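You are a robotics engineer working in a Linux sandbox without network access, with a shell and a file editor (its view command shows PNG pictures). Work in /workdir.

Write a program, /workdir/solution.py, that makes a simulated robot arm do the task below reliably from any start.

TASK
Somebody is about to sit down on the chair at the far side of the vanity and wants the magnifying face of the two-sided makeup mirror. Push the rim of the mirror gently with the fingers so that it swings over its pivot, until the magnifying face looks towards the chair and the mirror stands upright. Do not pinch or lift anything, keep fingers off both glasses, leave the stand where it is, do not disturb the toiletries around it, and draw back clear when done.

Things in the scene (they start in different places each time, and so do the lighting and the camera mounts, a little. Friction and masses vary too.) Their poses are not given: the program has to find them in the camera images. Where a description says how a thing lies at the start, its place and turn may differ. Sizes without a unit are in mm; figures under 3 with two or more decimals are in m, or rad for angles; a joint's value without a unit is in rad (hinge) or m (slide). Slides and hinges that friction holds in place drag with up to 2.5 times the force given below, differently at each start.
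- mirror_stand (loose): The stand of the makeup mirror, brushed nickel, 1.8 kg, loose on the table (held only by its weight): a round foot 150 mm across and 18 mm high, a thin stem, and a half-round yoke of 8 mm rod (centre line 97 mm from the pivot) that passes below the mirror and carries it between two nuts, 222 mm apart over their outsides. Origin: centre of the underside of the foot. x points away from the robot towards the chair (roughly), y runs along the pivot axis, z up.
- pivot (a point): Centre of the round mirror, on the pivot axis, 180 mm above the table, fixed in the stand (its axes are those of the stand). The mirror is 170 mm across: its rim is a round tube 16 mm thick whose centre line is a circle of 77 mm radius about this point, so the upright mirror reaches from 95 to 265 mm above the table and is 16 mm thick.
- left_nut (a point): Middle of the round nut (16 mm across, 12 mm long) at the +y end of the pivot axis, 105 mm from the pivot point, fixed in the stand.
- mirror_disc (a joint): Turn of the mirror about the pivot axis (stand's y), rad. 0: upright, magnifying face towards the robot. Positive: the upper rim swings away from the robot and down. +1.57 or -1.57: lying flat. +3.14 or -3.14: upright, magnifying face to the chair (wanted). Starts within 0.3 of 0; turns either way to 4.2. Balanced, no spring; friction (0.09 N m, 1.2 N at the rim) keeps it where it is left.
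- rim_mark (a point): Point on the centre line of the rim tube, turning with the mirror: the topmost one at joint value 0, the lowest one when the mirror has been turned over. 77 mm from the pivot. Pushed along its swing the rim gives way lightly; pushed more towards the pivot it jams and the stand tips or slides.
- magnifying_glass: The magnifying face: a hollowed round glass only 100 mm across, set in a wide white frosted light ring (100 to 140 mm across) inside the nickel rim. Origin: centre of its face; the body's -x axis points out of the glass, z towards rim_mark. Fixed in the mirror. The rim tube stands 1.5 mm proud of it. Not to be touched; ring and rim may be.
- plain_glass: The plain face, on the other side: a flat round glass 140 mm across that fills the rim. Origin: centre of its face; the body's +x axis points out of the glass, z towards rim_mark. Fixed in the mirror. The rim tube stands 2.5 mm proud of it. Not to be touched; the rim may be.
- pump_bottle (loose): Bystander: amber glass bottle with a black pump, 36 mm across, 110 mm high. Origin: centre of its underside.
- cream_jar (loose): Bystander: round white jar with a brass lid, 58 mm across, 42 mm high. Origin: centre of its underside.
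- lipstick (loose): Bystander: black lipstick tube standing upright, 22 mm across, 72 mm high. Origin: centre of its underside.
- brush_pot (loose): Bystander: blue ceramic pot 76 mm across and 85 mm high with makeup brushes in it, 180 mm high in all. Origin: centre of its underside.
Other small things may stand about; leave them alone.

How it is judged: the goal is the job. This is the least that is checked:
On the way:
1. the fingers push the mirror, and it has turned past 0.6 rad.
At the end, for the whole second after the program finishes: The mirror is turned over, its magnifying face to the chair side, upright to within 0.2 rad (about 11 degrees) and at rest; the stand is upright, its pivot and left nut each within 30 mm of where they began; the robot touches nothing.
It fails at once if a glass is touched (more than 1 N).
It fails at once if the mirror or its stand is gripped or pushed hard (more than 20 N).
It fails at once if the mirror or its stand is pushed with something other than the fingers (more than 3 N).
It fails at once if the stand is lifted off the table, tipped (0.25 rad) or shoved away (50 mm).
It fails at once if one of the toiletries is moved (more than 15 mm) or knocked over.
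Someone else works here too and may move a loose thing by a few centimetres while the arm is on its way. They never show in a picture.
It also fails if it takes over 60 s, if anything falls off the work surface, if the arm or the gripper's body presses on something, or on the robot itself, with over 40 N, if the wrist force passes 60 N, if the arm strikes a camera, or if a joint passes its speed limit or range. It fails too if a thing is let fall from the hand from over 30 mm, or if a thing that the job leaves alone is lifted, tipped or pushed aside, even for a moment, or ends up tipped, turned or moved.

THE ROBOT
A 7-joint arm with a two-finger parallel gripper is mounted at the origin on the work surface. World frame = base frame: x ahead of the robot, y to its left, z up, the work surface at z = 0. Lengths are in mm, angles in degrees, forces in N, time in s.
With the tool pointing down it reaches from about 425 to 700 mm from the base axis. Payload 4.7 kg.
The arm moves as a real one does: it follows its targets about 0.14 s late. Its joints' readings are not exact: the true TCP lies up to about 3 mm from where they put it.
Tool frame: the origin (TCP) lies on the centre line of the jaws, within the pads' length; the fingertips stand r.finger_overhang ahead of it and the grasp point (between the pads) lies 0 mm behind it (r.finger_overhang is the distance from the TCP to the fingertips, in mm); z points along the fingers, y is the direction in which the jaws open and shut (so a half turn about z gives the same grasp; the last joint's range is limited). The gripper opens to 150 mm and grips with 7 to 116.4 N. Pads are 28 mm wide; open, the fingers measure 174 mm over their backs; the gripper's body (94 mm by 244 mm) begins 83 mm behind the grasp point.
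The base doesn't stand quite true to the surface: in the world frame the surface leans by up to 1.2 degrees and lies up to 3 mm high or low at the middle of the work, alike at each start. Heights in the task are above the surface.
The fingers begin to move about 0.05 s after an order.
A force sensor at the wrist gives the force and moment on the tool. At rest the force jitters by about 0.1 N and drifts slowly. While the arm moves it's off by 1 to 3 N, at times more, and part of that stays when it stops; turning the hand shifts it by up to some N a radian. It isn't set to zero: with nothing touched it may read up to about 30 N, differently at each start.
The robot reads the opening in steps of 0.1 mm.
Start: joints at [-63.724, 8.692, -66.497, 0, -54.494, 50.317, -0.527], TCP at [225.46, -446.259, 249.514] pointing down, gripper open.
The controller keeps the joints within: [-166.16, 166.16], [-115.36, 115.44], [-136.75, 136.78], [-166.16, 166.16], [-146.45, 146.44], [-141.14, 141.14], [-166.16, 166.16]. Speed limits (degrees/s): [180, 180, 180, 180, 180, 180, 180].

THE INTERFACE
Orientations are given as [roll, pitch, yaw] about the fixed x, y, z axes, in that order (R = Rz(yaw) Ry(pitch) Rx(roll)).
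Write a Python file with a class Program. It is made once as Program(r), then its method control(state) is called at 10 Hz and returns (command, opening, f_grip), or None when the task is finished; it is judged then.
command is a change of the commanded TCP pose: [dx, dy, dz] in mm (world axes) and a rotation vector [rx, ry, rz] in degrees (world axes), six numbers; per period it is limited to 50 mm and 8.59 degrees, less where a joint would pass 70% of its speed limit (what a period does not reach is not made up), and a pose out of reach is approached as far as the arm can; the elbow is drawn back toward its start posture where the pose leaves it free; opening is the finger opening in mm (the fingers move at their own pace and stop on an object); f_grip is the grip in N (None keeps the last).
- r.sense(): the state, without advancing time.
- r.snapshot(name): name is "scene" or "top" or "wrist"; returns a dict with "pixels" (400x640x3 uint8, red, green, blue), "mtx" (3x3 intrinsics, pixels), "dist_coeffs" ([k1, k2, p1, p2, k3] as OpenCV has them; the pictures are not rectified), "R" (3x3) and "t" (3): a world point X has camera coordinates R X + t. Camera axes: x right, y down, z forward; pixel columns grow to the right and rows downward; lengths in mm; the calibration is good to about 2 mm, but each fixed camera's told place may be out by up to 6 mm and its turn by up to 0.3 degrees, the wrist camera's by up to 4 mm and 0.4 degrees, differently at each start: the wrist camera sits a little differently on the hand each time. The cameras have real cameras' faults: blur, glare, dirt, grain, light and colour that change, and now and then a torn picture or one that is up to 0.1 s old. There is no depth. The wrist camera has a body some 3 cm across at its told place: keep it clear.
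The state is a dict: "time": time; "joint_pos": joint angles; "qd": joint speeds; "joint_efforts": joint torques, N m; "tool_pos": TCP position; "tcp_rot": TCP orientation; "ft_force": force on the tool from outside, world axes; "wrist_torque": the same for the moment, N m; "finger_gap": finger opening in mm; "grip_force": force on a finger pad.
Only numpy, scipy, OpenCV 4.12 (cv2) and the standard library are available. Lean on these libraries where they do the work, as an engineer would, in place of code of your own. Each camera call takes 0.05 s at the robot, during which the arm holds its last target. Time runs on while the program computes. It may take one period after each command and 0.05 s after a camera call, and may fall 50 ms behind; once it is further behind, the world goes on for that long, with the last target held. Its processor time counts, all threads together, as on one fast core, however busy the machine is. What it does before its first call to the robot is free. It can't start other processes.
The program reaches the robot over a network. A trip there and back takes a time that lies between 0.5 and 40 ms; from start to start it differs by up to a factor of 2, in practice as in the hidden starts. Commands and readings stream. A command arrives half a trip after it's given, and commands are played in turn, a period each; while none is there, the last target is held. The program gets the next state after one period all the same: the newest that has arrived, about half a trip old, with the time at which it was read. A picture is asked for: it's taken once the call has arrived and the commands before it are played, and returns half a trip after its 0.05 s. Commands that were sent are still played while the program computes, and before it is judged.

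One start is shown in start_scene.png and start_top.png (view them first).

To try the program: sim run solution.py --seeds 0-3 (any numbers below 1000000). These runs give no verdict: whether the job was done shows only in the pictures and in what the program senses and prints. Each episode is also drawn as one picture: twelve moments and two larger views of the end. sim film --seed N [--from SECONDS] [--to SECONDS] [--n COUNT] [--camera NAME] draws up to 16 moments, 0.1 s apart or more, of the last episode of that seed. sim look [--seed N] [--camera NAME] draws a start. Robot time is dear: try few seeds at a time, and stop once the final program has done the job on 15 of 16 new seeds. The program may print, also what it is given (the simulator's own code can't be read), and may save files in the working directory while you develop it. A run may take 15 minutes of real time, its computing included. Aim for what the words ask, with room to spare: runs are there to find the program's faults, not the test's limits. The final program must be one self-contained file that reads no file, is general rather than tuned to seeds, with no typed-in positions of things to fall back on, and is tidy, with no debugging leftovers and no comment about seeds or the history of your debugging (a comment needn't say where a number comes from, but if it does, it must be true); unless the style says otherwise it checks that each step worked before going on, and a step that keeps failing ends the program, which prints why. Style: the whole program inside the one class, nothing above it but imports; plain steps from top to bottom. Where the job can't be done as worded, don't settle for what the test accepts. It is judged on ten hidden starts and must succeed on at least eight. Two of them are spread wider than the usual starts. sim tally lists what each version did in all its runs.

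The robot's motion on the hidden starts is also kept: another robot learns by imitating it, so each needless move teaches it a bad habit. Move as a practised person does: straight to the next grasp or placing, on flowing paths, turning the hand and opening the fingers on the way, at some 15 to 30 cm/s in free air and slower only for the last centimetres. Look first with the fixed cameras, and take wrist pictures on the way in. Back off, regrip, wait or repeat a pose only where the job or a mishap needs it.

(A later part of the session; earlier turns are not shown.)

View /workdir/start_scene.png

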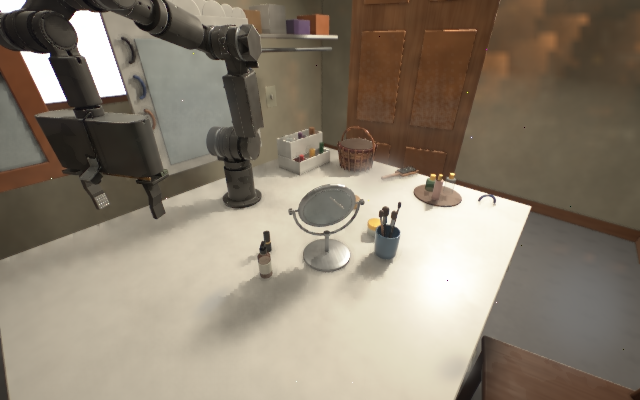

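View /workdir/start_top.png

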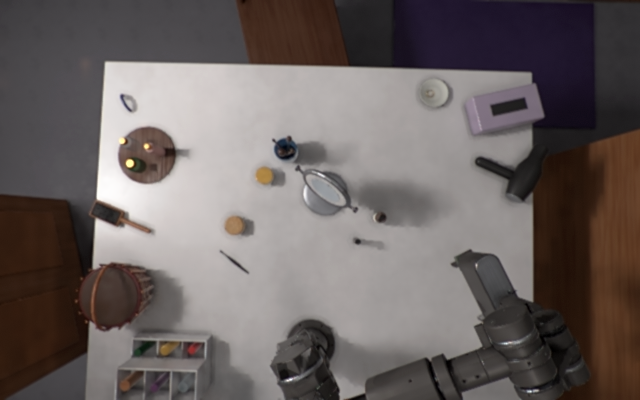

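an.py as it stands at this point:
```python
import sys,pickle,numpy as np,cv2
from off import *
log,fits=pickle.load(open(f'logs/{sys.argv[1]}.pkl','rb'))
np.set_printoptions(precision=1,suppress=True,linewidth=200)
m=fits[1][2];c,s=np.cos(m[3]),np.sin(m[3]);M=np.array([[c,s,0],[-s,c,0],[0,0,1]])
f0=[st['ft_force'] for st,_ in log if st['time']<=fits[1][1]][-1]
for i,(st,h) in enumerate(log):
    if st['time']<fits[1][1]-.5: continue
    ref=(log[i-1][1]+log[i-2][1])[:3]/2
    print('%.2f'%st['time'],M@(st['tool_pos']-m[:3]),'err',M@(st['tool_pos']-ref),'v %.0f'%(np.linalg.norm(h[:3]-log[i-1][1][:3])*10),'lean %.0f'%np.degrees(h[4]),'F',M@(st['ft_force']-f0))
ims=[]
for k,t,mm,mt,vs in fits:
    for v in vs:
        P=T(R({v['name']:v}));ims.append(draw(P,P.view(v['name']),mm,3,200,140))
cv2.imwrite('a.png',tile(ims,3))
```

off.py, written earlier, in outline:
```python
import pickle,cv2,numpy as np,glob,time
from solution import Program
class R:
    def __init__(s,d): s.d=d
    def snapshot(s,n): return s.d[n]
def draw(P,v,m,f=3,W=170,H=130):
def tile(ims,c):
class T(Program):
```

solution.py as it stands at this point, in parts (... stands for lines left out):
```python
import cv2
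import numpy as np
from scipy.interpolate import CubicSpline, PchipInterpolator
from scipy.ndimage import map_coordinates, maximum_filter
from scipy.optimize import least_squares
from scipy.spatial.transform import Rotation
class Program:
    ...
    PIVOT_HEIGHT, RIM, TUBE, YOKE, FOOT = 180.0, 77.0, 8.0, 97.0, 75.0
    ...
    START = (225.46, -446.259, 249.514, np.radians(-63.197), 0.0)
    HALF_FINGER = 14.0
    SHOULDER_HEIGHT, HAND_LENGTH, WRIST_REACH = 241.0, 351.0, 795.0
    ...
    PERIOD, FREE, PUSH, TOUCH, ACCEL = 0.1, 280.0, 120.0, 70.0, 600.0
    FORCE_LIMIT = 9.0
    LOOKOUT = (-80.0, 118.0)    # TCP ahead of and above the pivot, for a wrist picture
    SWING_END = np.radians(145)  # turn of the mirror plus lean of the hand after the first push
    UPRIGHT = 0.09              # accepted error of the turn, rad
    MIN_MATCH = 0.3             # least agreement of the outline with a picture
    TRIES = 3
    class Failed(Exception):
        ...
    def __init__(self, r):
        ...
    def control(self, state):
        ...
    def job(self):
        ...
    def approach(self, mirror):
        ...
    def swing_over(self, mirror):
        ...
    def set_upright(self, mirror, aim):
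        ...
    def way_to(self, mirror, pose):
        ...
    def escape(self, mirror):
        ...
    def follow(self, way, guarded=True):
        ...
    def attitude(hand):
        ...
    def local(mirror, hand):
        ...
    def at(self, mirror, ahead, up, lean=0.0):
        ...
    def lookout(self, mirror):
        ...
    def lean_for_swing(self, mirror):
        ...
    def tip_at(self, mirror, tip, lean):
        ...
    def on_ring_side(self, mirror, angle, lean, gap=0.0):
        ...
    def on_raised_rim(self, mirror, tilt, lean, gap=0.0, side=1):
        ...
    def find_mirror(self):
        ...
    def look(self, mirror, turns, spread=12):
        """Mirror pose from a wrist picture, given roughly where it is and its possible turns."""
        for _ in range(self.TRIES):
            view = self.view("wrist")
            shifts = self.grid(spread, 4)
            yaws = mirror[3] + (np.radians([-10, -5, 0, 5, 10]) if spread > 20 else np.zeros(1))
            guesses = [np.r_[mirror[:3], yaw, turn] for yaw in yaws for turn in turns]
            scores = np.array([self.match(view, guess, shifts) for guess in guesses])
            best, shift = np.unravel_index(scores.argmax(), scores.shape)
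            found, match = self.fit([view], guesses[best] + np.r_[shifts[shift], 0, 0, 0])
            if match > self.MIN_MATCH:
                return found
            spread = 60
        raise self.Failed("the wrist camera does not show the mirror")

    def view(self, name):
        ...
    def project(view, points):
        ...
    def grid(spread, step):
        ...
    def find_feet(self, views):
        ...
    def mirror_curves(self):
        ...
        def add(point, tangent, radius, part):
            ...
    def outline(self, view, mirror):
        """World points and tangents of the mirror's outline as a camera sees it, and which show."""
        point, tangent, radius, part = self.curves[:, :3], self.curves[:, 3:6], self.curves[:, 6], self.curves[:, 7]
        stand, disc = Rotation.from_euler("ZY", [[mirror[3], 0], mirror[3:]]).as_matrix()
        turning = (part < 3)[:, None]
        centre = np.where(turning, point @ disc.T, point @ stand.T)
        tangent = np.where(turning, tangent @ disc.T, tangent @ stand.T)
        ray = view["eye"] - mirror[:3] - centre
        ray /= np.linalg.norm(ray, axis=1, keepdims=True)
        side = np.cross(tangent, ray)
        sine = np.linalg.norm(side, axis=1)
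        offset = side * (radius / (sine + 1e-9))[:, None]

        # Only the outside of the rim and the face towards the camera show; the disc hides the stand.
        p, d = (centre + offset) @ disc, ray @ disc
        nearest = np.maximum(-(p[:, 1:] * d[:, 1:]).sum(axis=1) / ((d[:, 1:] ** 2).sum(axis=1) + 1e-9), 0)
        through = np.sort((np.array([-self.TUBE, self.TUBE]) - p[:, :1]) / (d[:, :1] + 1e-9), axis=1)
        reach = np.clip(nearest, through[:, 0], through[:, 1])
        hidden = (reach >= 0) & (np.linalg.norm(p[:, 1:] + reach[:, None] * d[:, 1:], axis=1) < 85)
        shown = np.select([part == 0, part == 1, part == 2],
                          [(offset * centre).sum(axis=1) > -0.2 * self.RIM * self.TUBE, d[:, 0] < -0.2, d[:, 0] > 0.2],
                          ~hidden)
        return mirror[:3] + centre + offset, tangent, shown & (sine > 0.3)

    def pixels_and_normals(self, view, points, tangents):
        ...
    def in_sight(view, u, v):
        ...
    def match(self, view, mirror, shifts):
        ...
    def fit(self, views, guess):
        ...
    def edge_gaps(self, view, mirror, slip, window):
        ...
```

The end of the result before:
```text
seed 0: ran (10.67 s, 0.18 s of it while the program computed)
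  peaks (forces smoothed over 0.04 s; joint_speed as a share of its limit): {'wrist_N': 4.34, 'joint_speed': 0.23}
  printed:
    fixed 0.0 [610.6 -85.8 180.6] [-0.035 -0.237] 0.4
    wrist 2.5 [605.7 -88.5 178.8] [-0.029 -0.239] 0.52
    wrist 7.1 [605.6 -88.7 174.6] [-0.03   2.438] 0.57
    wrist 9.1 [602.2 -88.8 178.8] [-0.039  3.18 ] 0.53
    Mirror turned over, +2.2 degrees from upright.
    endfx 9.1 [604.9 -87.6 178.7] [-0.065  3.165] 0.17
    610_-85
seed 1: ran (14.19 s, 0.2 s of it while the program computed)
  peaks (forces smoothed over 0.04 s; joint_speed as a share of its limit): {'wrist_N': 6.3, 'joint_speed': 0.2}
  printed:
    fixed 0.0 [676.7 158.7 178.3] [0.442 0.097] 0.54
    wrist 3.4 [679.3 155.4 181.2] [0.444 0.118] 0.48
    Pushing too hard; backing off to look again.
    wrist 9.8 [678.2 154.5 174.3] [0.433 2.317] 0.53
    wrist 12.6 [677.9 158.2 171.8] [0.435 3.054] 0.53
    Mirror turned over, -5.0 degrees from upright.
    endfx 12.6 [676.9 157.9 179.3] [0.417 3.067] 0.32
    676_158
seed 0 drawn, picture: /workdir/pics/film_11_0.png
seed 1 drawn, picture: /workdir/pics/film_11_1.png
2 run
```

```bash
cd /workdir; python3 an.py 610_-85; cp a.png b.png; python3 an.py 676_158
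```

View /workdir/pics/film_11_1.png

View /workdir/a.png

View /workdir/b.png

```text
2.03 [-151.4  -89.   117.9] err [-5.2 -2.5  0.3] v 277 lean 0 F [ 3.   1.5 -0. ]
2.13 [-134.4  -67.4  118.8] err [-5.3 -2.6  0.4] v 261 lean 0 F [0.6 1.  0.7]
2.23 [-117.8  -46.4  119.4] err [-5.4 -2.7  0.4] v 205 lean 0 F [1.6 1.6 0.4]
2.33 [-103.   -26.2  119.7] err [-5.1 -0.7  0.3] v 146 lean 0 F [2.2 2.8 0.1]
2.43 [-91.   -6.8 119.8] err [-4.   4.9  0.2] v 87 lean 0 F [ 3.3  7.8 -1.8]
2.53 [-82.9   0.  120.1] err [-3.1  2.5  0.3] v 30 lean 0 F [0. 0. 0.]
2.72 [-76.4   4.7 119.9] err [-0.3  2.6  0. ] v 31 lean 0 F [ 1.6  1.4 -0.7]
2.82 [-76.    4.1 119.2] err [-0.9  0.9  0.9] v 89 lean 0 F [ 1.2  0.5 -1. ]
2.92 [-73.1   3.7 117.2] err [1.6 0.9 4.8] v 119 lean 0 F [2.5 0.5 2.8]
3.02 [-72.7   3.6 104.5] err [1.  1.4 2.5] v 119 lean 0 F [ 0.3 -0.9  0.1]
3.12 [-71.3   2.6  92.7] err [0.7 1.2 2.4] v 119 lean 0 F [ 1.8  0.8 -1.2]
3.22 [-68.2   1.6  82.9] err [-0.   0.8  3.8] v 105 lean 0 F [ 0.1 -0.4  0.3]
3.32 [-61.9   0.7  74. ] err [-1.   0.5  2.5] v 99 lean 0 F [ 3.  -0.9  0.7]
3.42 [-54.5  -0.4  66.5] err [-3.3 -0.3 -3.6] v 77 lean 0 F [ 0.6  0.3 -2.5]
3.52 [-45.3  -1.6  69.5] err [-2.5 -1.6 -3. ] v 84 lean 0 F [ 2.   1.2 -0.7]
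3.62 [-37.8  -2.1  72.5] err [-2.4 -2.2 -3. ] v 108 lean 0 F [-0.4  0.2 -2.3]
3.72 [-30.4  -2.2  75.1] err [-3.9 -2.2 -4.2] v 119 lean 0 F [-1.6  0.4 -2.6]
3.82 [-19.7  -2.3  78.2] err [-4.  -2.3 -4.1] v 120 lean 0 F [-0.   0.9 -2.4]
3.92 [-8.3 -2.4 79.8] err [-4.5 -2.4 -4.2] v 119 lean 0 F [-0.8  0.9 -3.5]
4.02 [ 3.3 -2.4 80. ] err [-4.8 -2.4 -4.1] v 119 lean 0 F [-2.2  2.  -1.2]
4.12 [15.  -2.5 78.8] err [-5.  -2.5 -3.9] v 119 lean 0 F [-1.5 -0.1 -1.3]
4.22 [27.  -2.6 76.2] err [-4.4 -2.6 -3.2] v 119 lean 0 F [-1.1 -0.3  0.8]
4.32 [38.6 -2.7 72.1] err [-3.7 -2.7 -2.4] v 119 lean 0 F [-0.5  0.7  1.1]
4.42 [49.2 -2.8 66.2] err [-3.  -2.8 -1.8] v 119 lean 0 F [-1.4  1.1  1.7]
4.52 [58.4 -2.6 58.7] err [-2.8 -2.6 -1.4] v 119 lean 0 F [0.1 0.7 0.7]
4.62 [66.7 -2.1 50.7] err [-2.2 -2.1 -0.3] v 119 lean 0 F [ 0.  -0.   1.6]
4.72 [72.8 -1.6 41.6] err [-2.4 -1.6  0.6] v 119 lean 0 F [ 0.4 -1.2  2. ]
4.82 [78.  -1.9 33. ] err [-2.  -1.9  2.9] v 119 lean 0 F [-0.8  0.6  0.5]
4.92 [83.5 -1.9 24.8] err [ 0.9 -1.9  6.3] v 119 lean 0 F [ 0.2 -0.4  3.6]
5.02 [85.2 -1.8 10.2] err [ 2.6 -1.8  3.7] v 119 lean 0 F [ 2.8 -1.1  2.9]
5.12 [84.  -1.8 -6.2] err [ 3.9 -1.8 -1.2] v 119 lean 0 F [ 0.5  0.6 -0.1]
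5.22 [ 81.1  -1.7 -16.8] err [ 5.7 -1.7 -0.9] v 119 lean 0 F [ 2.9 -1.3  2.6]
5.32 [ 76.5  -1.7 -26.6] err [ 7.6 -1.7 -0.7] v 89 lean 0 F [2.4 0.1 0.8]
5.42 [ 71.2  -1.6 -34.5] err [ 9.2 -1.6 -0.8] v 30 lean 0 F [ 1.9  0.6 -0. ]
5.52 [ 67.   -1.6 -38.9] err [ 9.4 -1.6 -1.2] v 28 lean 0 F [ 4.6 -0.9 -0.4]
5.62 [ 62.6  -1.  -39.1] err [ 6.1 -1.  -1.7] v 83 lean 0 F [ 3.7  0.9 -1.5]
5.72 [ 59.4  -0.6 -35.4] err [ 3.2 -0.6 -3.6] v 139 lean 0 F [ 5.6 -0.6 -0.7]
5.82 [ 53.5   0.1 -27.8] err [-2.1  0.1 -7.1] v 195 lean 0 F [-1.8  0.1 -5.2]
5.92 [ 51.1   0.3 -10.3] err [-3.2  0.3 -6.3] v 249 lean 0 F [1.9 0.2 0. ]
6.02 [49.   0.6 11.9] err [-2.1  0.6 -6. ] v 267 lean 0 F [1.8 0.9 0. ]
6.12 [44.2  1.1 36. ] err [-0.5  1.1 -6.8] v 238 lean 0 F [1.3 1.2 0. ]
6.22 [35.5  1.5 59.7] err [ 0.9  1.5 -6.2] v 209 lean 0 F [ 1.4 -1.6  1.3]
6.32 [23.4  1.6 79.7] err [ 1.7  1.6 -4.2] v 194 lean 0 F [-0.2 -0.6  0. ]
6.42 [10.3  1.2 98.4] err [4.1 1.2 1.8] v 194 lean 0 F [1.3 0.9 0.4]
6.52 [ -8.4   1.4 107.8] err [2.8 1.4 3.1] v 178 lean 0 F [-0.5 -0.8 -0.7]
6.62 [-28.2   1.5 112.5] err [1.1 1.5 4.3] v 156 lean 0 F [1.1 0.8 0.4]
6.72 [-44.9   1.5 112.2] err [0.8 1.5 5.5] v 162 lean 0 F [ 2.2 -0.1  1.8]
6.82 [-58.9   1.5 106.1] err [0.6 1.5 6.6] v 185 lean 0 F [1.1 0.1 0.4]
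6.92 [-70.5   1.5  94.4] err [0.3 1.5 7.8] v 139 lean 0 F [-0.8  0.8  1.1]
7.02 [-79.3   1.5  80.9] err [-0.4  1.5  8.3] v 83 lean 0 F [ 0.5  0.4 -0.4]
7.12 [-84.7   1.6  70.3] err [-1.3  1.6  7.8] v 28 lean 0 F [ 0.4  1.3 -0.6]
7.30 [-86.8   0.9  60.3] err [-1.1  0.9  2.9] v 30 lean 0 F [ 0.8  0.6 -1. ]
7.40 [-86.    0.5  58.4] err [-1.   0.6  3.3] v 69 lean 0 F [ 0.9  0.7 -0.6]
7.50 [-83.9   0.3  55.9] err [-2.7  0.4  4. ] v 69 lean 0 F [0.5 1.  1.5]
7.60 [-80.9  -0.1  47.6] err [-5.6  0.  -1.1] v 69 lean 0 F [-0.1  1.2 -2.8]
7.70 [-72.2  -1.4  47.1] err [-3.3 -1.2 -2. ] v 70 lean 0 F [ 1.6  1.1 -1.9]
7.80 [-67.   -1.8  51.1] err [-3.5 -1.6 -2. ] v 70 lean 0 F [-1.   1.1 -2.1]
7.90 [-61.3  -1.8  56.1] err [-2.7 -1.6 -2.1] v 70 lean 0 F [-0.3  1.5 -1.3]
8.00 [-55.2  -1.6  61.7] err [-1.6 -1.4 -1.3] v 70 lean 0 F [-1.2 -0.1 -1.8]
8.10 [-49.2  -1.3  66. ] err [-1.3 -1.1 -1. ] v 70 lean 0 F [-0.5  0.3 -1.4]
8.20 [-42.9  -1.3  69.3] err [-1.3 -1.1 -0.8] v 70 lean 0 F [-1.3  0.7 -1.8]
8.30 [-36.5  -1.3  71.9] err [-1.4 -1.1 -0.6] v 69 lean 0 F [-0.5  0.  -1.6]
8.40 [-29.7  -1.3  73.9] err [-1.3 -1.1 -0.5] v 30 lean 0 F [-0.5  0.1 -0.2]
8.50 [-24.8  -1.3  74.9] err [-1.3 -1.1 -0.6] v 28 lean 0 F [ 0.   0.2 -1.2]
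8.60 [-24.1  -1.2  75.7] err [-0.7 -1.  -0.7] v 85 lean 0 F [-0.1  0.3 -1.9]
8.70 [-24.3  -1.1  77.8] err [ 4.1 -0.9 -1.1] v 142 lean 0 F [ 2.1 -0.3 -1.9]
8.80 [-30.9  -0.3  85.9] err [ 7.7 -0.1  1.7] v 185 lean 0 F [ 2.7  1.  -0.5]
8.90 [-47.7   1.7  93.8] err [4.7 1.9 1. ] v 142 lean 0 F [ 1.7 -0.4 -1.4]
9.00 [-60.8   2.5 103.9] err [4.9 2.7 1.5] v 85 lean 0 F [ 1.  -0.3  1.4]
9.10 [-70.7   2.6 110.7] err [3.9 2.7 1.3] v 28 lean 0 F [-0.3  0.4  0.3]
2.85 [-184.7  -53.6  113.5] err [-7.9 -0.4 -0.2] v 273 lean 0 F [ 1.3 -0.2  0.6]
2.95 [-161.4  -39.8  114. ] err [-7.9 -0.5 -0.2] v 255 lean 0 F [-1.3  0.6  1.1]
3.05 [-138.6  -25.9  114.2] err [-7.7 -0.2 -0.2] v 199 lean 0 F [-0.  -1.4 -0.6]
3.15 [-118.   -11.5  114.2] err [-6.6  2.5 -0.5] v 142 lean 0 F [1.7 0.2 1.8]
3.25 [-100.6    2.2  114.1] err [-3.8  7.4 -0.8] v 83 lean 0 F [ 3.2  4.7 -0.5]
3.35 [-89.    6.5 114.1] err [-1.8  5.9 -0.9] v 31 lean 0 F [0. 0. 0.]
3.53 [-81.3   8.8 114.8] err [ 1.   5.3 -0.3] v 29 lean 1 F [0.2 0.6 0.7]
3.63 [-80.5   8.7 115. ] err [-0.7  4.6  0.8] v 85 lean 3 F [1.5 1.7 2. ]
3.73 [-77.1   5.  110.9] err [-1.8  1.4  0.2] v 117 lean 5 F [1.7 0.4 0.3]
3.83 [-70.    3.1 105.1] err [-2.7  0.4  0.5] v 117 lean 7 F [0.4 0.6 0.3]
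3.93 [-61.3   2.1  99. ] err [-3.5  0.5  1. ] v 117 lean 9 F [-1.1  1.3 -1.8]
4.03 [-51.8   1.2  93. ] err [-4.   0.4  1. ] v 117 lean 9 F [ 0.5  1.5 -0.2]
4.13 [-41.1   0.9  90.7] err [-3.9  0.7  3.5] v 105 lean 9 F [0.2 1.2 2. ]
4.23 [-31.1   0.2  84.8] err [-4.5  0.2  0.6] v 78 lean 9 F [ 0.5  0.7 -1. ]
4.33 [-21.7  -2.3  80.9] err [-4.1 -2.2 -2.2] v 80 lean 9 F [ 0.1 -0.   0.6]
4.43 [-12.6  -3.   82.4] err [-2.9 -3.  -1.1] v 104 lean 9 F [0.4 0.  1.4]
4.53 [-4.  -2.7 83.1] err [-3.5 -2.7 -1.5] v 117 lean 9 F [-1.4  0.1  1.7]
4.63 [ 6.7 -2.8 83.4] err [-3.7 -2.8 -1.3] v 117 lean 9 F [ 0.8 -1.2  2.3]
4.73 [18.2 -2.7 82. ] err [-3.7 -2.7 -0.7] v 117 lean 9 F [-0.6 -0.1  3.4]
4.83 [29.3 -2.5 78.3] err [-3.7 -2.5 -0.7] v 117 lean 9 F [-0.8  0.1  2.4]
4.93 [39.9 -2.3 73.4] err [-3.5 -2.3 -0.5] v 117 lean 9 F [-1.4 -0.   2.3]
5.03 [49.7 -2.2 67. ] err [-3.4 -2.2 -0.4] v 117 lean 9 F [-1.5 -0.4  2.9]
5.13 [58.5 -2.  59.3] err [-3.2 -2.  -0.3] v 117 lean 9 F [-0.4 -0.3  2.6]
5.23 [66.4 -1.8 50.7] err [-2.7 -1.8  0.1] v 117 lean 9 F [0.1 0.7 1.7]
5.33 [72.4 -1.6 41.3] err [-2.6 -1.6  0.7] v 117 lean 9 F [-0.2 -1.   2.5]
5.43 [77.2 -1.5 34. ] err [-1.8 -1.5  4.3] v 117 lean 9 F [-1.3  0.1  1.6]
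5.53 [81.6 -1.2 24.5] err [ 1.1 -1.2  6.3] v 117 lean 9 F [-0.  -0.4  6. ]
5.63 [83.6 -0.9  6.9] err [ 3.9 -0.9  0.3] v 117 lean 9 F [4.  0.3 1.3]
5.73 [82.2 -0.5 -4.6] err [ 5.5 -0.5  0. ] v 116 lean 9 F [2.2 1.  3.1]
5.83 [ 79.6  -0.  -14.4] err [ 7.8 -0.   0.8] v 85 lean 9 F [ 3.  -1.   2.8]
5.93 [ 75.6   0.8 -23. ] err [9.2 0.8 0.7] v 29 lean 9 F [ 2.6 -1.   1.4]
6.03 [ 72.6   1.  -27.8] err [9.7 1.  0.3] v 28 lean 9 F [ 4.1 -1.1  1.9]
6.13 [ 68.5   1.8 -28.5] err [ 6.5  1.8 -0.6] v 83 lean 9 F [3.9 0.1 0.1]
6.23 [ 65.2   3.  -26. ] err [ 3.2  3.  -3.7] v 139 lean 9 F [3.7 0.4 0.6]
6.33 [ 57.    5.1 -19.6] err [-4.7  5.1 -8.4] v 194 lean 9 F [-5.4  2.6 -4.5]
6.43 [57.   3.  -2.3] err [-3.3  3.  -7.6] v 27 lean 9 F [1.2 0.8 2.2]
6.53 [59.   1.6 10.4] err [-0.3  1.6 -3.3] v 81 lean 9 F [1.1 0.5 4.1]
6.63 [57.9  1.4  8.5] err [-1.7  1.4  0.2] v 114 lean 9 F [-0.5  0.5 -0.1]
6.73 [61.   0.3  3.8] err [0.7 0.3 5.3] v 114 lean 9 F [ 0.4 -0.9  4.1]
6.83 [60.1  0.4 -9.7] err [-0.8  0.4  3. ] v 81 lean 9 F [ 0.4  1.1 -2.7]
6.93 [ 60.4   0.4 -19.4] err [-1.2  0.4  3.1] v 27 lean 9 F [-0.1  1.1  0.6]
7.03 [ 60.5   0.3 -24.8] err [-1.4  0.3  3.1] v 27 lean 9 F [0.1 0.6 3.7]
7.13 [ 61.5   0.2 -25.7] err [-0.5  0.2  2.2] v 81 lean 9 F [0.4 1.2 3.2]
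7.23 [ 61.5   0.1 -25.7] err [-0.5  0.1 -3.3] v 114 lean 10 F [1.8 0.2 1.3]
7.33 [ 60.    0.3 -21. ] err [-2.   0.3 -8.3] v 114 lean 10 F [-0.5  0.6 -0.6]
7.43 [61.9 -0.9 -7.2] err [-0.1 -0.9 -5.9] v 114 lean 10 F [1.3 0.1 1.4]
7.53 [62.4 -1.5  7. ] err [ 0.4 -1.5 -3.1] v 114 lean 10 F [0.3 0.1 1.1]
7.63 [62.1 -1.5 19. ] err [ 0.1 -1.5 -2.5] v 114 lean 10 F [-0.2  0.8  0.7]
7.73 [62.1 -0.9 30.8] err [ 0.1 -0.9 -2.2] v 114 lean 11 F [-0.1  0.   2. ]
7.83 [61.7 -0.4 43.1] err [-0.3 -0.4 -1.2] v 114 lean 11 F [0.1 1.8 2. ]
7.93 [60.8 -0.  56. ] err [-1.2 -0.   0.2] v 114 lean 11 F [ 0.3 -0.2  1.4]
8.03 [60.9  0.1 69.8] err [-1.1  0.1  2.6] v 114 lean 11 F [0.2 2.  1.1]
8.13 [61.4  0.  81. ] err [-0.6  0.   2.4] v 114 lean 12 F [1.3 0.4 0.8]
8.23 [61.   0.1 91.4] err [-1.   0.1  1.3] v 114 lean 12 F [ 0.5  1.2 -0.3]
8.33 [ 61.2   0.1 103.1] err [-0.8  0.1  1.6] v 81 lean 12 F [-0.1  0.6  1.2]
8.43 [ 61.4   0.  113.1] err [-0.6  0.   1.9] v 27 lean 12 F [0.8 0.6 1.9]
8.53 [ 61.7  -0.  118.2] err [-0.3 -0.   1.6] v 29 lean 12 F [0.8 0.7 1.7]
8.63 [ 60.2   0.1 118.4] err [-0.4  0.1  0.4] v 88 lean 11 F [0.3 0.9 0.7]
8.73 [ 57.8   0.  117.9] err [ 3.1  0.  -0.1] v 119 lean 10 F [ 2.7 -0.4  0.3]
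8.83 [ 46.9   1.5 117.3] err [ 2.5  1.5 -0.7] v 119 lean 9 F [1.  0.4 0.5]
8.93 [ 35.3   1.2 117.9] err [ 2.8  1.2 -0.1] v 119 lean 8 F [ 0.1  1.3 -0.3]
9.03 [ 23.2   0.6 118.4] err [2.5 0.6 0.4] v 119 lean 7 F [ 0.4 -0.1  0.2]
9.13 [ 11.1   0.4 118.4] err [2.3 0.4 0.4] v 119 lean 6 F [0.4 0.9 1.4]
9.23 [ -0.9   0.2 118.4] err [2.1 0.2 0.4] v 119 lean 5 F [1.3 0.1 1.6]
9.33 [-12.9   0.1 118.4] err [2.1 0.1 0.4] v 119 lean 4 F [0.4 0.2 1.1]
9.43 [-24.8   0.1 118.3] err [2.  0.1 0.3] v 119 lean 3 F [0.8 0.9 1.3]
9.53 [-36.6   0.  118.3] err [2.  0.  0.3] v 119 lean 2 F [0.3 1.  0.5]
9.63 [-48.5   0.  118.2] err [2.  0.  0.2] v 119 lean 1 F [-0.   0.5  0.8]
9.73 [-60.3   0.  118.2] err [2.  0.  0.2] v 88 lean 0 F [ 1.1 -0.   0.9]
9.83 [-70.6  -0.  118.4] err [ 2.1 -0.   0.4] v 29 lean 0 F [ 0.4 -0.   1.1]
10.02 [-78.9  -0.  118.2] err [-0.3 -0.   0.2] v 30 lean 0 F [1.  0.6 0.7]
10.12 [-80.8   0.1 116.9] err [ 0.5 -0.  -0.3] v 89 lean 0 F [ 1.6 -0.   1.6]
10.22 [-85.3   0.3 113.7] err [ 0.8 -0.1 -0.2] v 138 lean 0 F [ 1.3 -0.5  2.5]
10.32 [-92.4   0.7 106.9] err [ 1.7 -0.2  1. ] v 162 lean 0 F [ 1.6 -1.2  1.6]
10.42 [-99.8   1.   95.6] err [ 1.9 -0.2  2.3] v 165 lean 0 F [-0.2  0.4  0.9]
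10.52 [-105.2    1.1   81. ] err [ 1.5 -0.1  3.2] v 144 lean 0 F [ 0.1 -1.4 -0. ]
10.62 [-107.4    1.1   65.9] err [ 0.8 -0.   3.4] v 122 lean 0 F [ 0.9 -0.3 -0.6]
10.72 [-107.     1.1   53.2] err [-1.3  0.1  3.5] v 106 lean 0 F [ 0.1  0.4 -1.7]
10.82 [-101.6   -0.4   46.9] err [-2.6 -1.2  5.9] v 98 lean 0 F [0.6 1.3 3.6]
10.92 [-94.8  -0.6  36.3] err [-5.1 -1.2 -1.3] v 74 lean 0 F [ 1.3  0.6 -1.2]
11.02 [-84.9  -0.6  36.6] err [-3.5 -1.1 -1.6] v 69 lean 0 F [0.6 0.1 0.9]
11.12 [-80.1  -0.4  39.2] err [-5.  -0.9 -2.2] v 70 lean 0 F [-4.   0.2  1.5]
11.22 [-76.3  -1.   43. ] err [-6.4 -1.4 -3. ] v 70 lean 0 F [-4.6  1.5  2.3]
11.32 [-70.3  -1.8  48.3] err [-5.1 -2.2 -2.8] v 70 lean 0 F [-2.6  2.5  2.1]
11.42 [-65.1  -1.9  53.4] err [-4.8 -2.2 -2.7] v 70 lean 0 F [-2.6  1.   1.2]
11.52 [-59.4  -1.9  58. ] err [-4.6 -2.2 -2.4] v 70 lean 0 F [-3.1  0.3  1.9]
11.62 [-53.5  -2.   62. ] err [-4.5 -2.2 -2.2] v 70 lean 0 F [-4.1  1.4  2.6]
11.72 [-47.2  -2.   65.5] err [-4.4 -2.2 -1.8] v 70 lean 0 F [-3.6  0.1  4.2]
11.82 [-40.6  -2.1  68.5] err [-4.3 -2.2 -1.2] v 68 lean 0 F [-2.9  1.5  5.5]
11.92 [-33.5  -2.3  70.6] err [-3.8 -2.3 -0.9] v 30 lean 0 F [-1.8  1.2  5. ]
12.02 [-28.3  -2.4  71.4] err [-3.4 -2.3 -1.3] v 28 lean 0 F [-0.6 -0.6  3.6]
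12.12 [-26.9  -2.1  71.9] err [-2.1 -2.  -1.8] v 85 lean 0 F [-0.6 -0.3 -0.5]
12.22 [-27.4  -1.9  73.4] err [ 2.5 -1.8 -2.8] v 142 lean 0 F [ 2.  -0.  -0.3]
12.32 [-33.   -0.3  80.7] err [ 6.9 -0.4 -0.8] v 185 lean 0 F [ 1.1 -0.4 -0.4]
12.42 [-46.5   3.   89.4] err [ 7.2  2.7 -0.6] v 142 lean 0 F [0.5 1.2 1.6]
12.52 [-61.6   3.3  99.6] err [ 5.5  2.9 -0. ] v 85 lean 0 F [-1.8  1.3  3. ]
12.62 [-70.7   3.3 107.1] err [5.3 2.8 0.4] v 28 lean 0 F [0.6 0.7 1.9]
```

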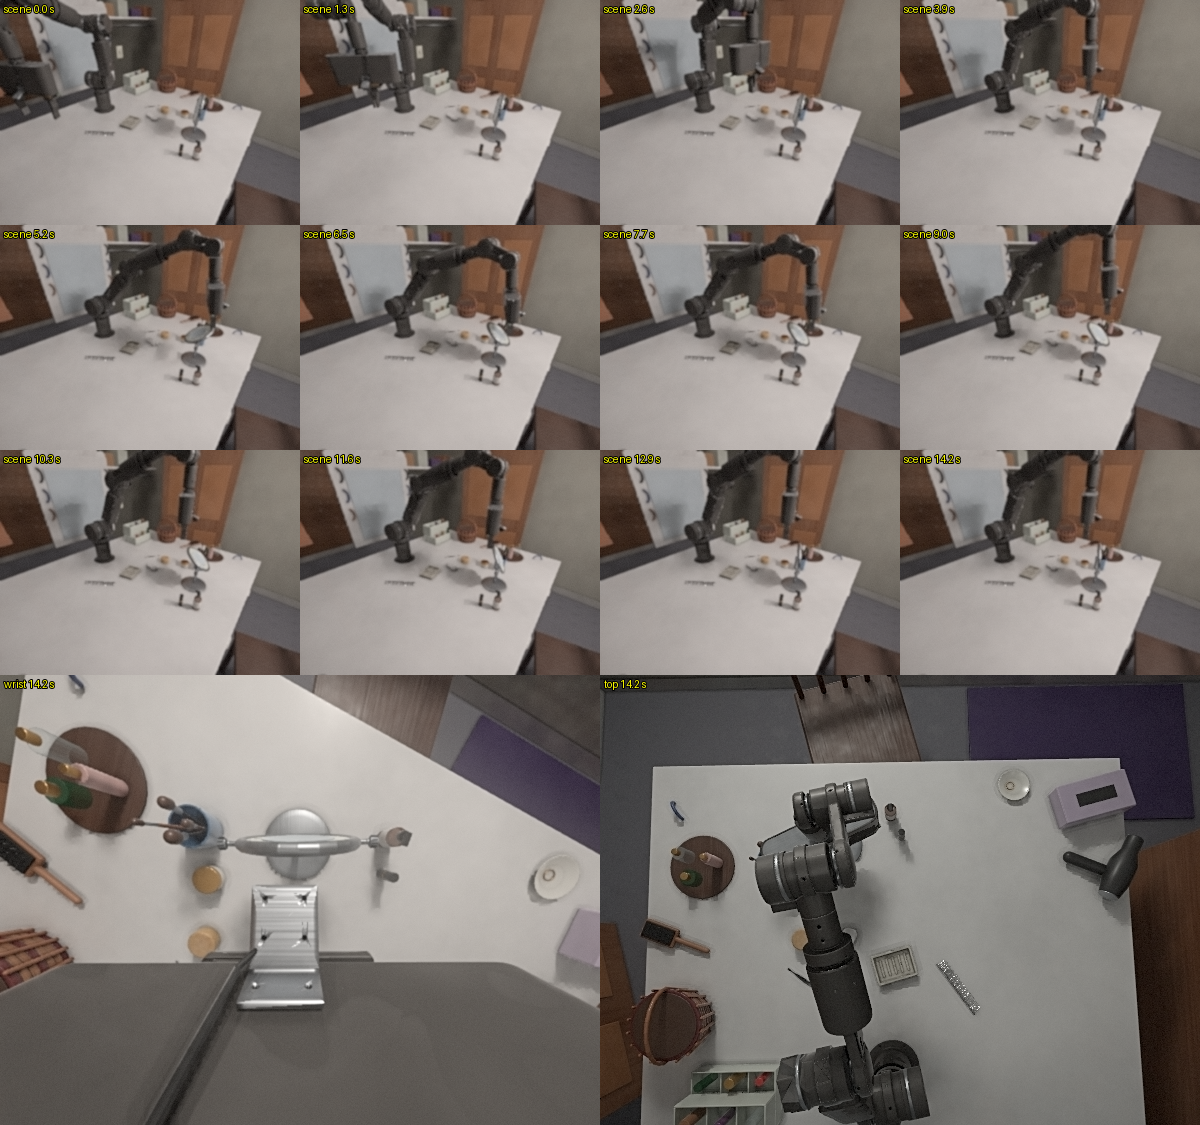

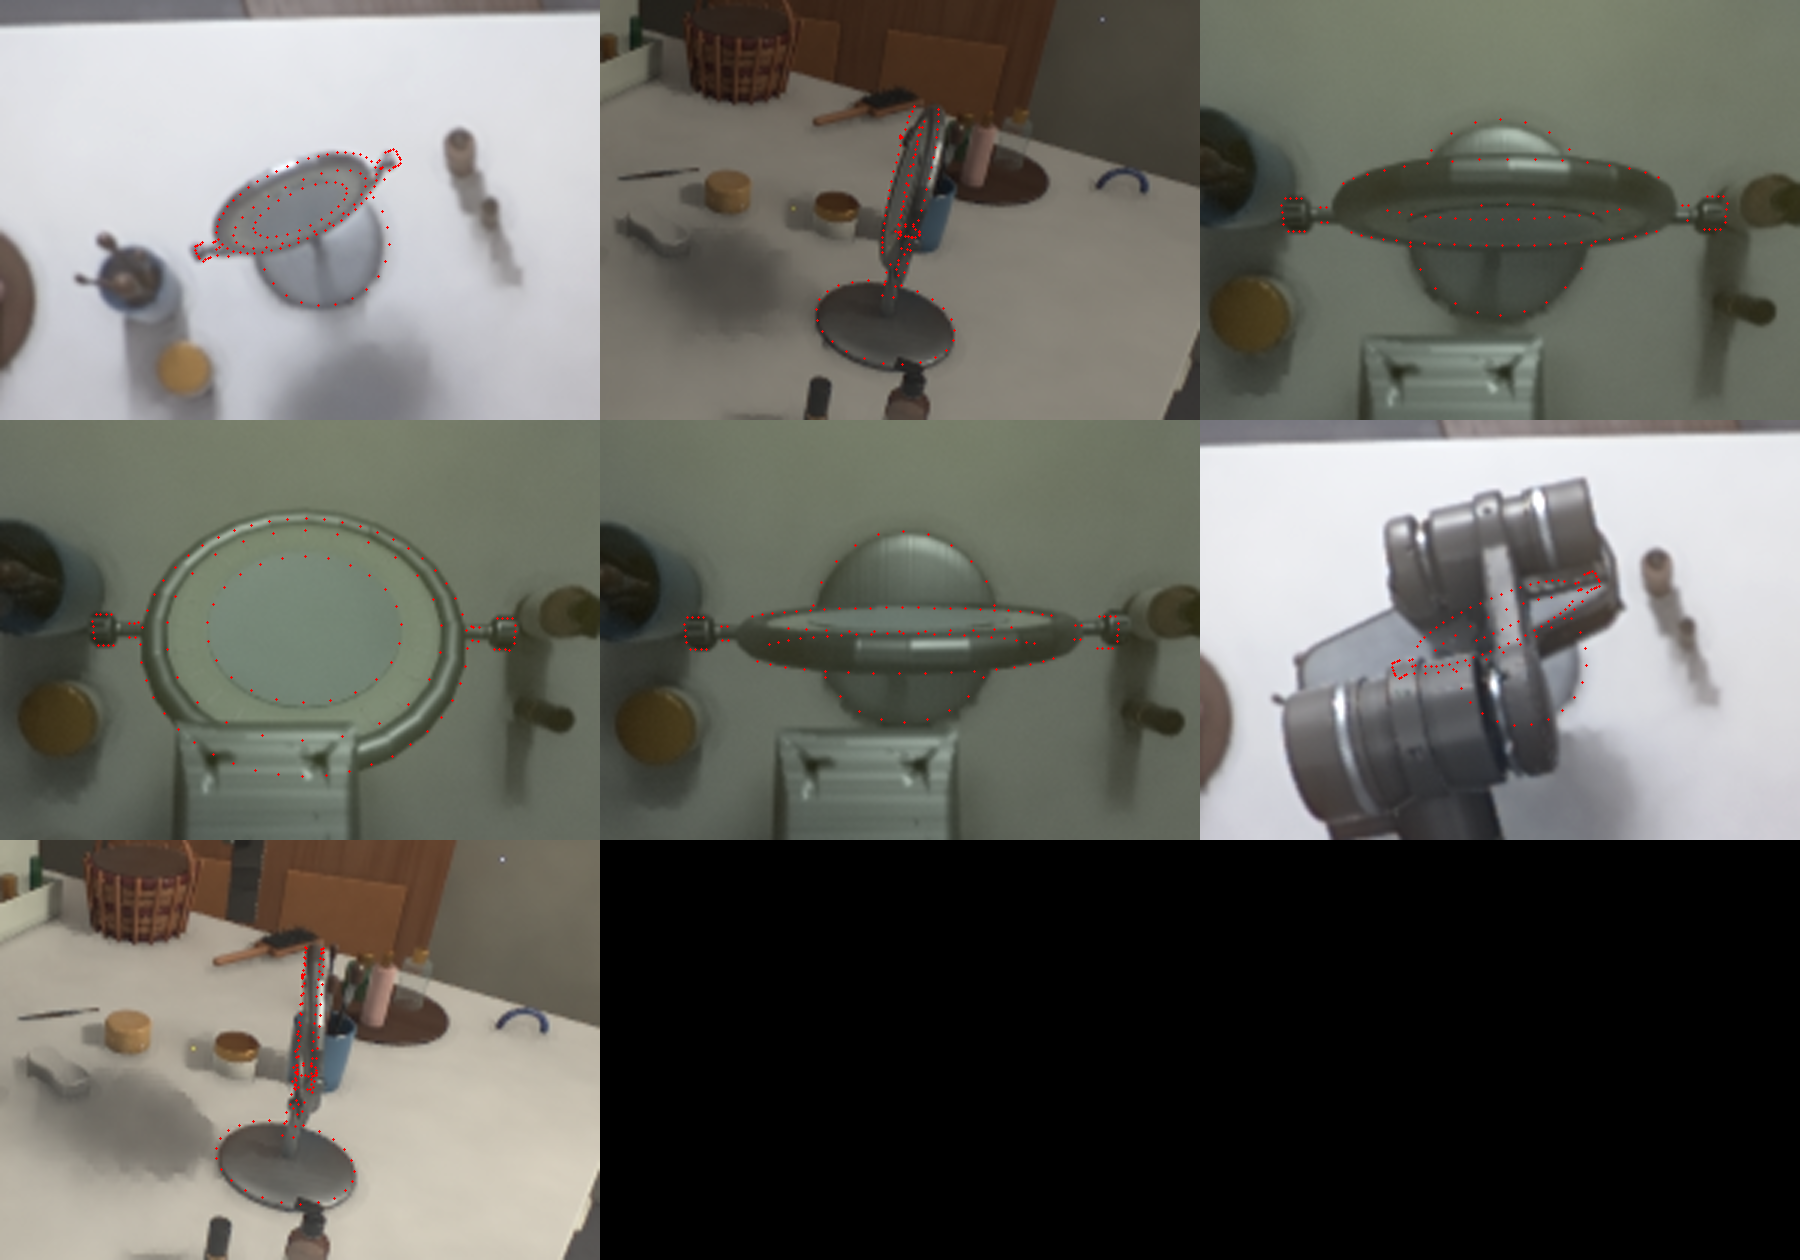

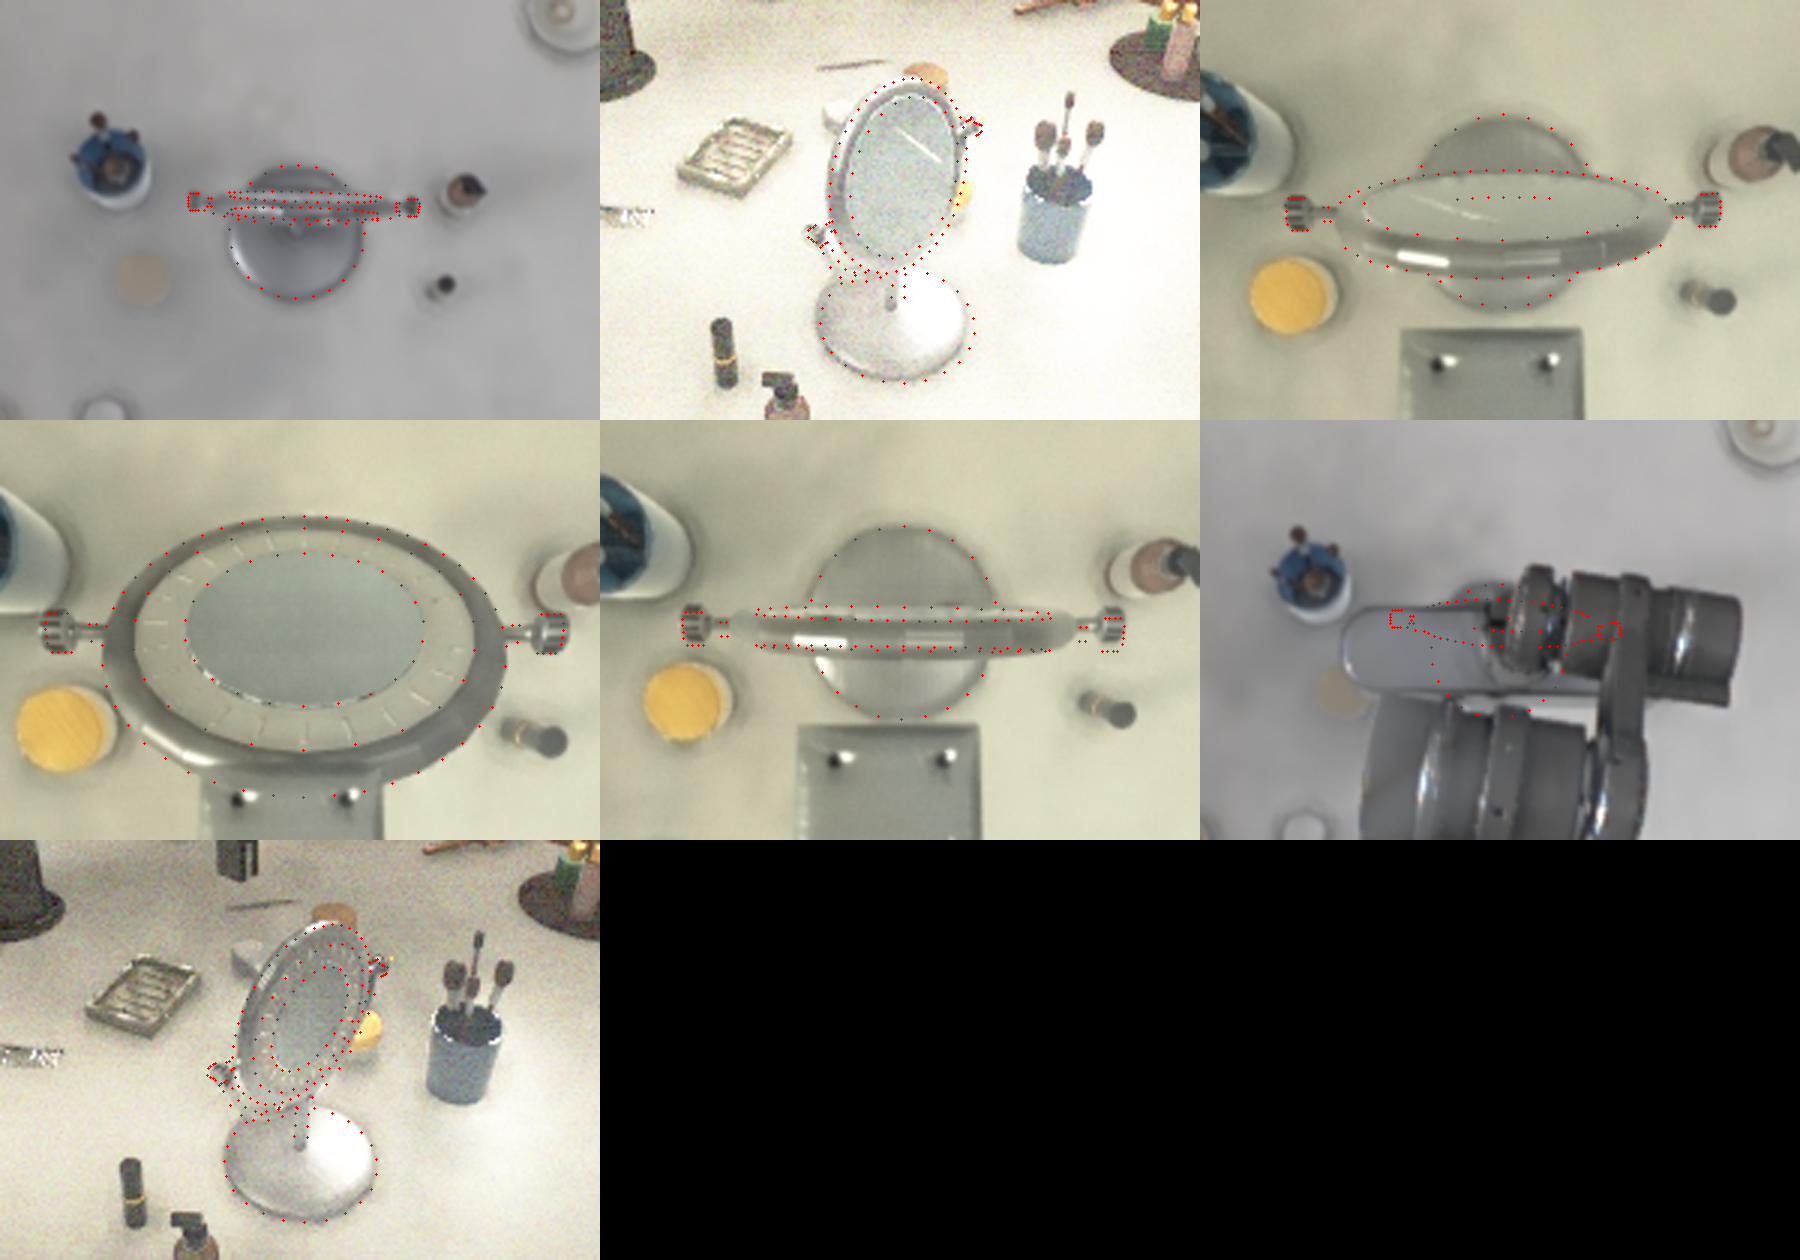

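```bash
cd /workdir; python3 - <<'E'
s=open('solution.py').read()
def rep(a,b):
    global s
    assert s.count(a)==1,a
    s=s.replace(a,b)
rep('''        p, d = (centre + offset) @ disc, ray @ disc
        nearest = np.maximum(-(p[:, 1:] * d[:, 1:]).sum(axis=1) / ((d[:, 1:] ** 2).sum(axis=1) + 1e-9), 0)
        through = np.sort((np.array([-self.TUBE, self.TUBE]) - p[:, :1]) / (d[:, :1] + 1e-9), axis=1)
        reach = np.clip(nearest, through[:, 0], through[:, 1])
        hidden = (reach >= 0) & (np.linalg.norm(p[:, 1:] + reach[:, None] * d[:, 1:], axis=1) < 85)
        shown = np.select([part == 0, part == 1, part == 2],
                          [(offset * centre).sum(axis=1) > -0.2 * self.RIM * self.TUBE, d[:, 0] < -0.2, d[:, 0] > 0.2],
                          ~hidden)
        return mirror[:3] + centre + offset, tangent, shown & (sine > 0.3)
''','''        p, d = (centre + offset) @ disc, ray @ disc
        nearest = -(p[:, 1:] * d[:, 1:]).sum(axis=1) / ((d[:, 1:] ** 2).sum(axis=1) + 1e-9)
        through = np.sort((np.array([-7.5, 7.5]) - p[:, :1]) / (d[:, :1] + 1e-9), axis=1)
        clear = np.where(part < 3, 15, 0)
        reach = np.clip(np.maximum(nearest, clear), through[:, 0], through[:, 1])
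        hidden = (reach >= clear) & (np.linalg.norm(p[:, 1:] + reach[:, None] * d[:, 1:], axis=1) < 83)
        outer = (offset * centre).sum(axis=1) > -0.2 * self.RIM * self.TUBE
        shown = np.select([part == 0, part == 1, part == 2], [outer, d[:, 0] < -0.15, d[:, 0] > 0.15], True)
        return mirror[:3] + centre + offset, tangent, shown & ~hidden & (sine > 0.3)
''')
rep('''            best, shift = np.unravel_index(scores.argmax(), scores.shape)
            found, match = self.fit([view], guesses[best] + np.r_[shifts[shift], 0, 0, 0])
            if match > self.MIN_MATCH:
                return found
''','''            fits = [self.fit([view], guesses[i] + np.r_[shifts[scores[i].argmax()], 0, 0, 0])
                    for i in np.argsort(scores.max(axis=1))[-3:]]
            found, match = max(fits, key=lambda fit: fit[1])
            if match > self.MIN_MATCH:
                return found
''')
open('solution.py','w').write(s)
E
cat > rob.py <<'E'
import sys,glob
from off import *
rng=np.random.default_rng(0);ims=[]
class U(Program):
    def fit(s,v,g):
        r=super().fit(v,g); s.last=getattr(s,'last',[])+[r[1]]; return r
for f in sys.argv[1:]:
    log,fits=pickle.load(open(f,'rb'))
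    for j,(k,t,m,mt,vs) in enumerate(fits):
        if k!='wrist':continue
        out=[];t=time.process_time()
        for i in range(12):
            P=U(R({'wrist':vs[0]}));a=rng.uniform(0,7);r=rng.uniform(0,55 if j==1 else 8)
            g=m+[r*np.cos(a),r*np.sin(a),rng.uniform(-4,4),rng.uniform(-.25,.25) if j==1 else rng.uniform(-.03,.03),rng.uniform(-.08,.08)]
            try: w=P.look(g,g[4]+np.array([-.15,0,.15]),60 if j==1 else 12);out.append(np.r_[w,max(P.last)])
            except P.Failed: print('fail',max(P.last))
        out=np.array(out);md=np.median(out,0);print(f[5:-4],j,md,'maxdev',abs(out-md).max(0),'%.3f'%((time.process_time()-t)/12))
        ims.append(draw(P,P.view('wrist'),out[np.argmax(abs(out-md)[:,0]),:5],3,200,110))
cv2.imwrite('a.png',tile(ims,3))
E
OMP_NUM_THREADS=1 python3 rob.py logs/*.pkl
```

View /workdir/a.png

```text
610_-85 1 [605.418 -88.514 178.274  -0.031  -0.224   0.552] maxdev [1.729 0.483 1.082 0.038 0.031 0.092] 0.066
610_-85 2 [605.624 -88.786 174.603  -0.03    2.439   0.568] maxdev [0.359 0.237 0.82  0.005 0.022 0.01 ] 0.043
610_-85 3 [601.48  -88.798 177.949  -0.026   3.148   0.555] maxdev [3.746 0.424 0.613 0.042 0.056 0.071] 0.041
676_158 1 [678.687 155.239 179.042   0.44    0.159   0.527] maxdev [ 2.66   2.96  10.466  0.013  0.031  0.026] 0.068
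676_158 2 [678.116 154.401 174.307   0.433   2.304   0.539] maxdev [0.253 0.301 0.534 0.004 0.101 0.008] 0.042
676_158 3 [680.286 155.201 172.86    0.44    3.055   0.52 ] maxdev [ 4.155  9.033 10.212  0.021  0.057  0.066] 0.042
```

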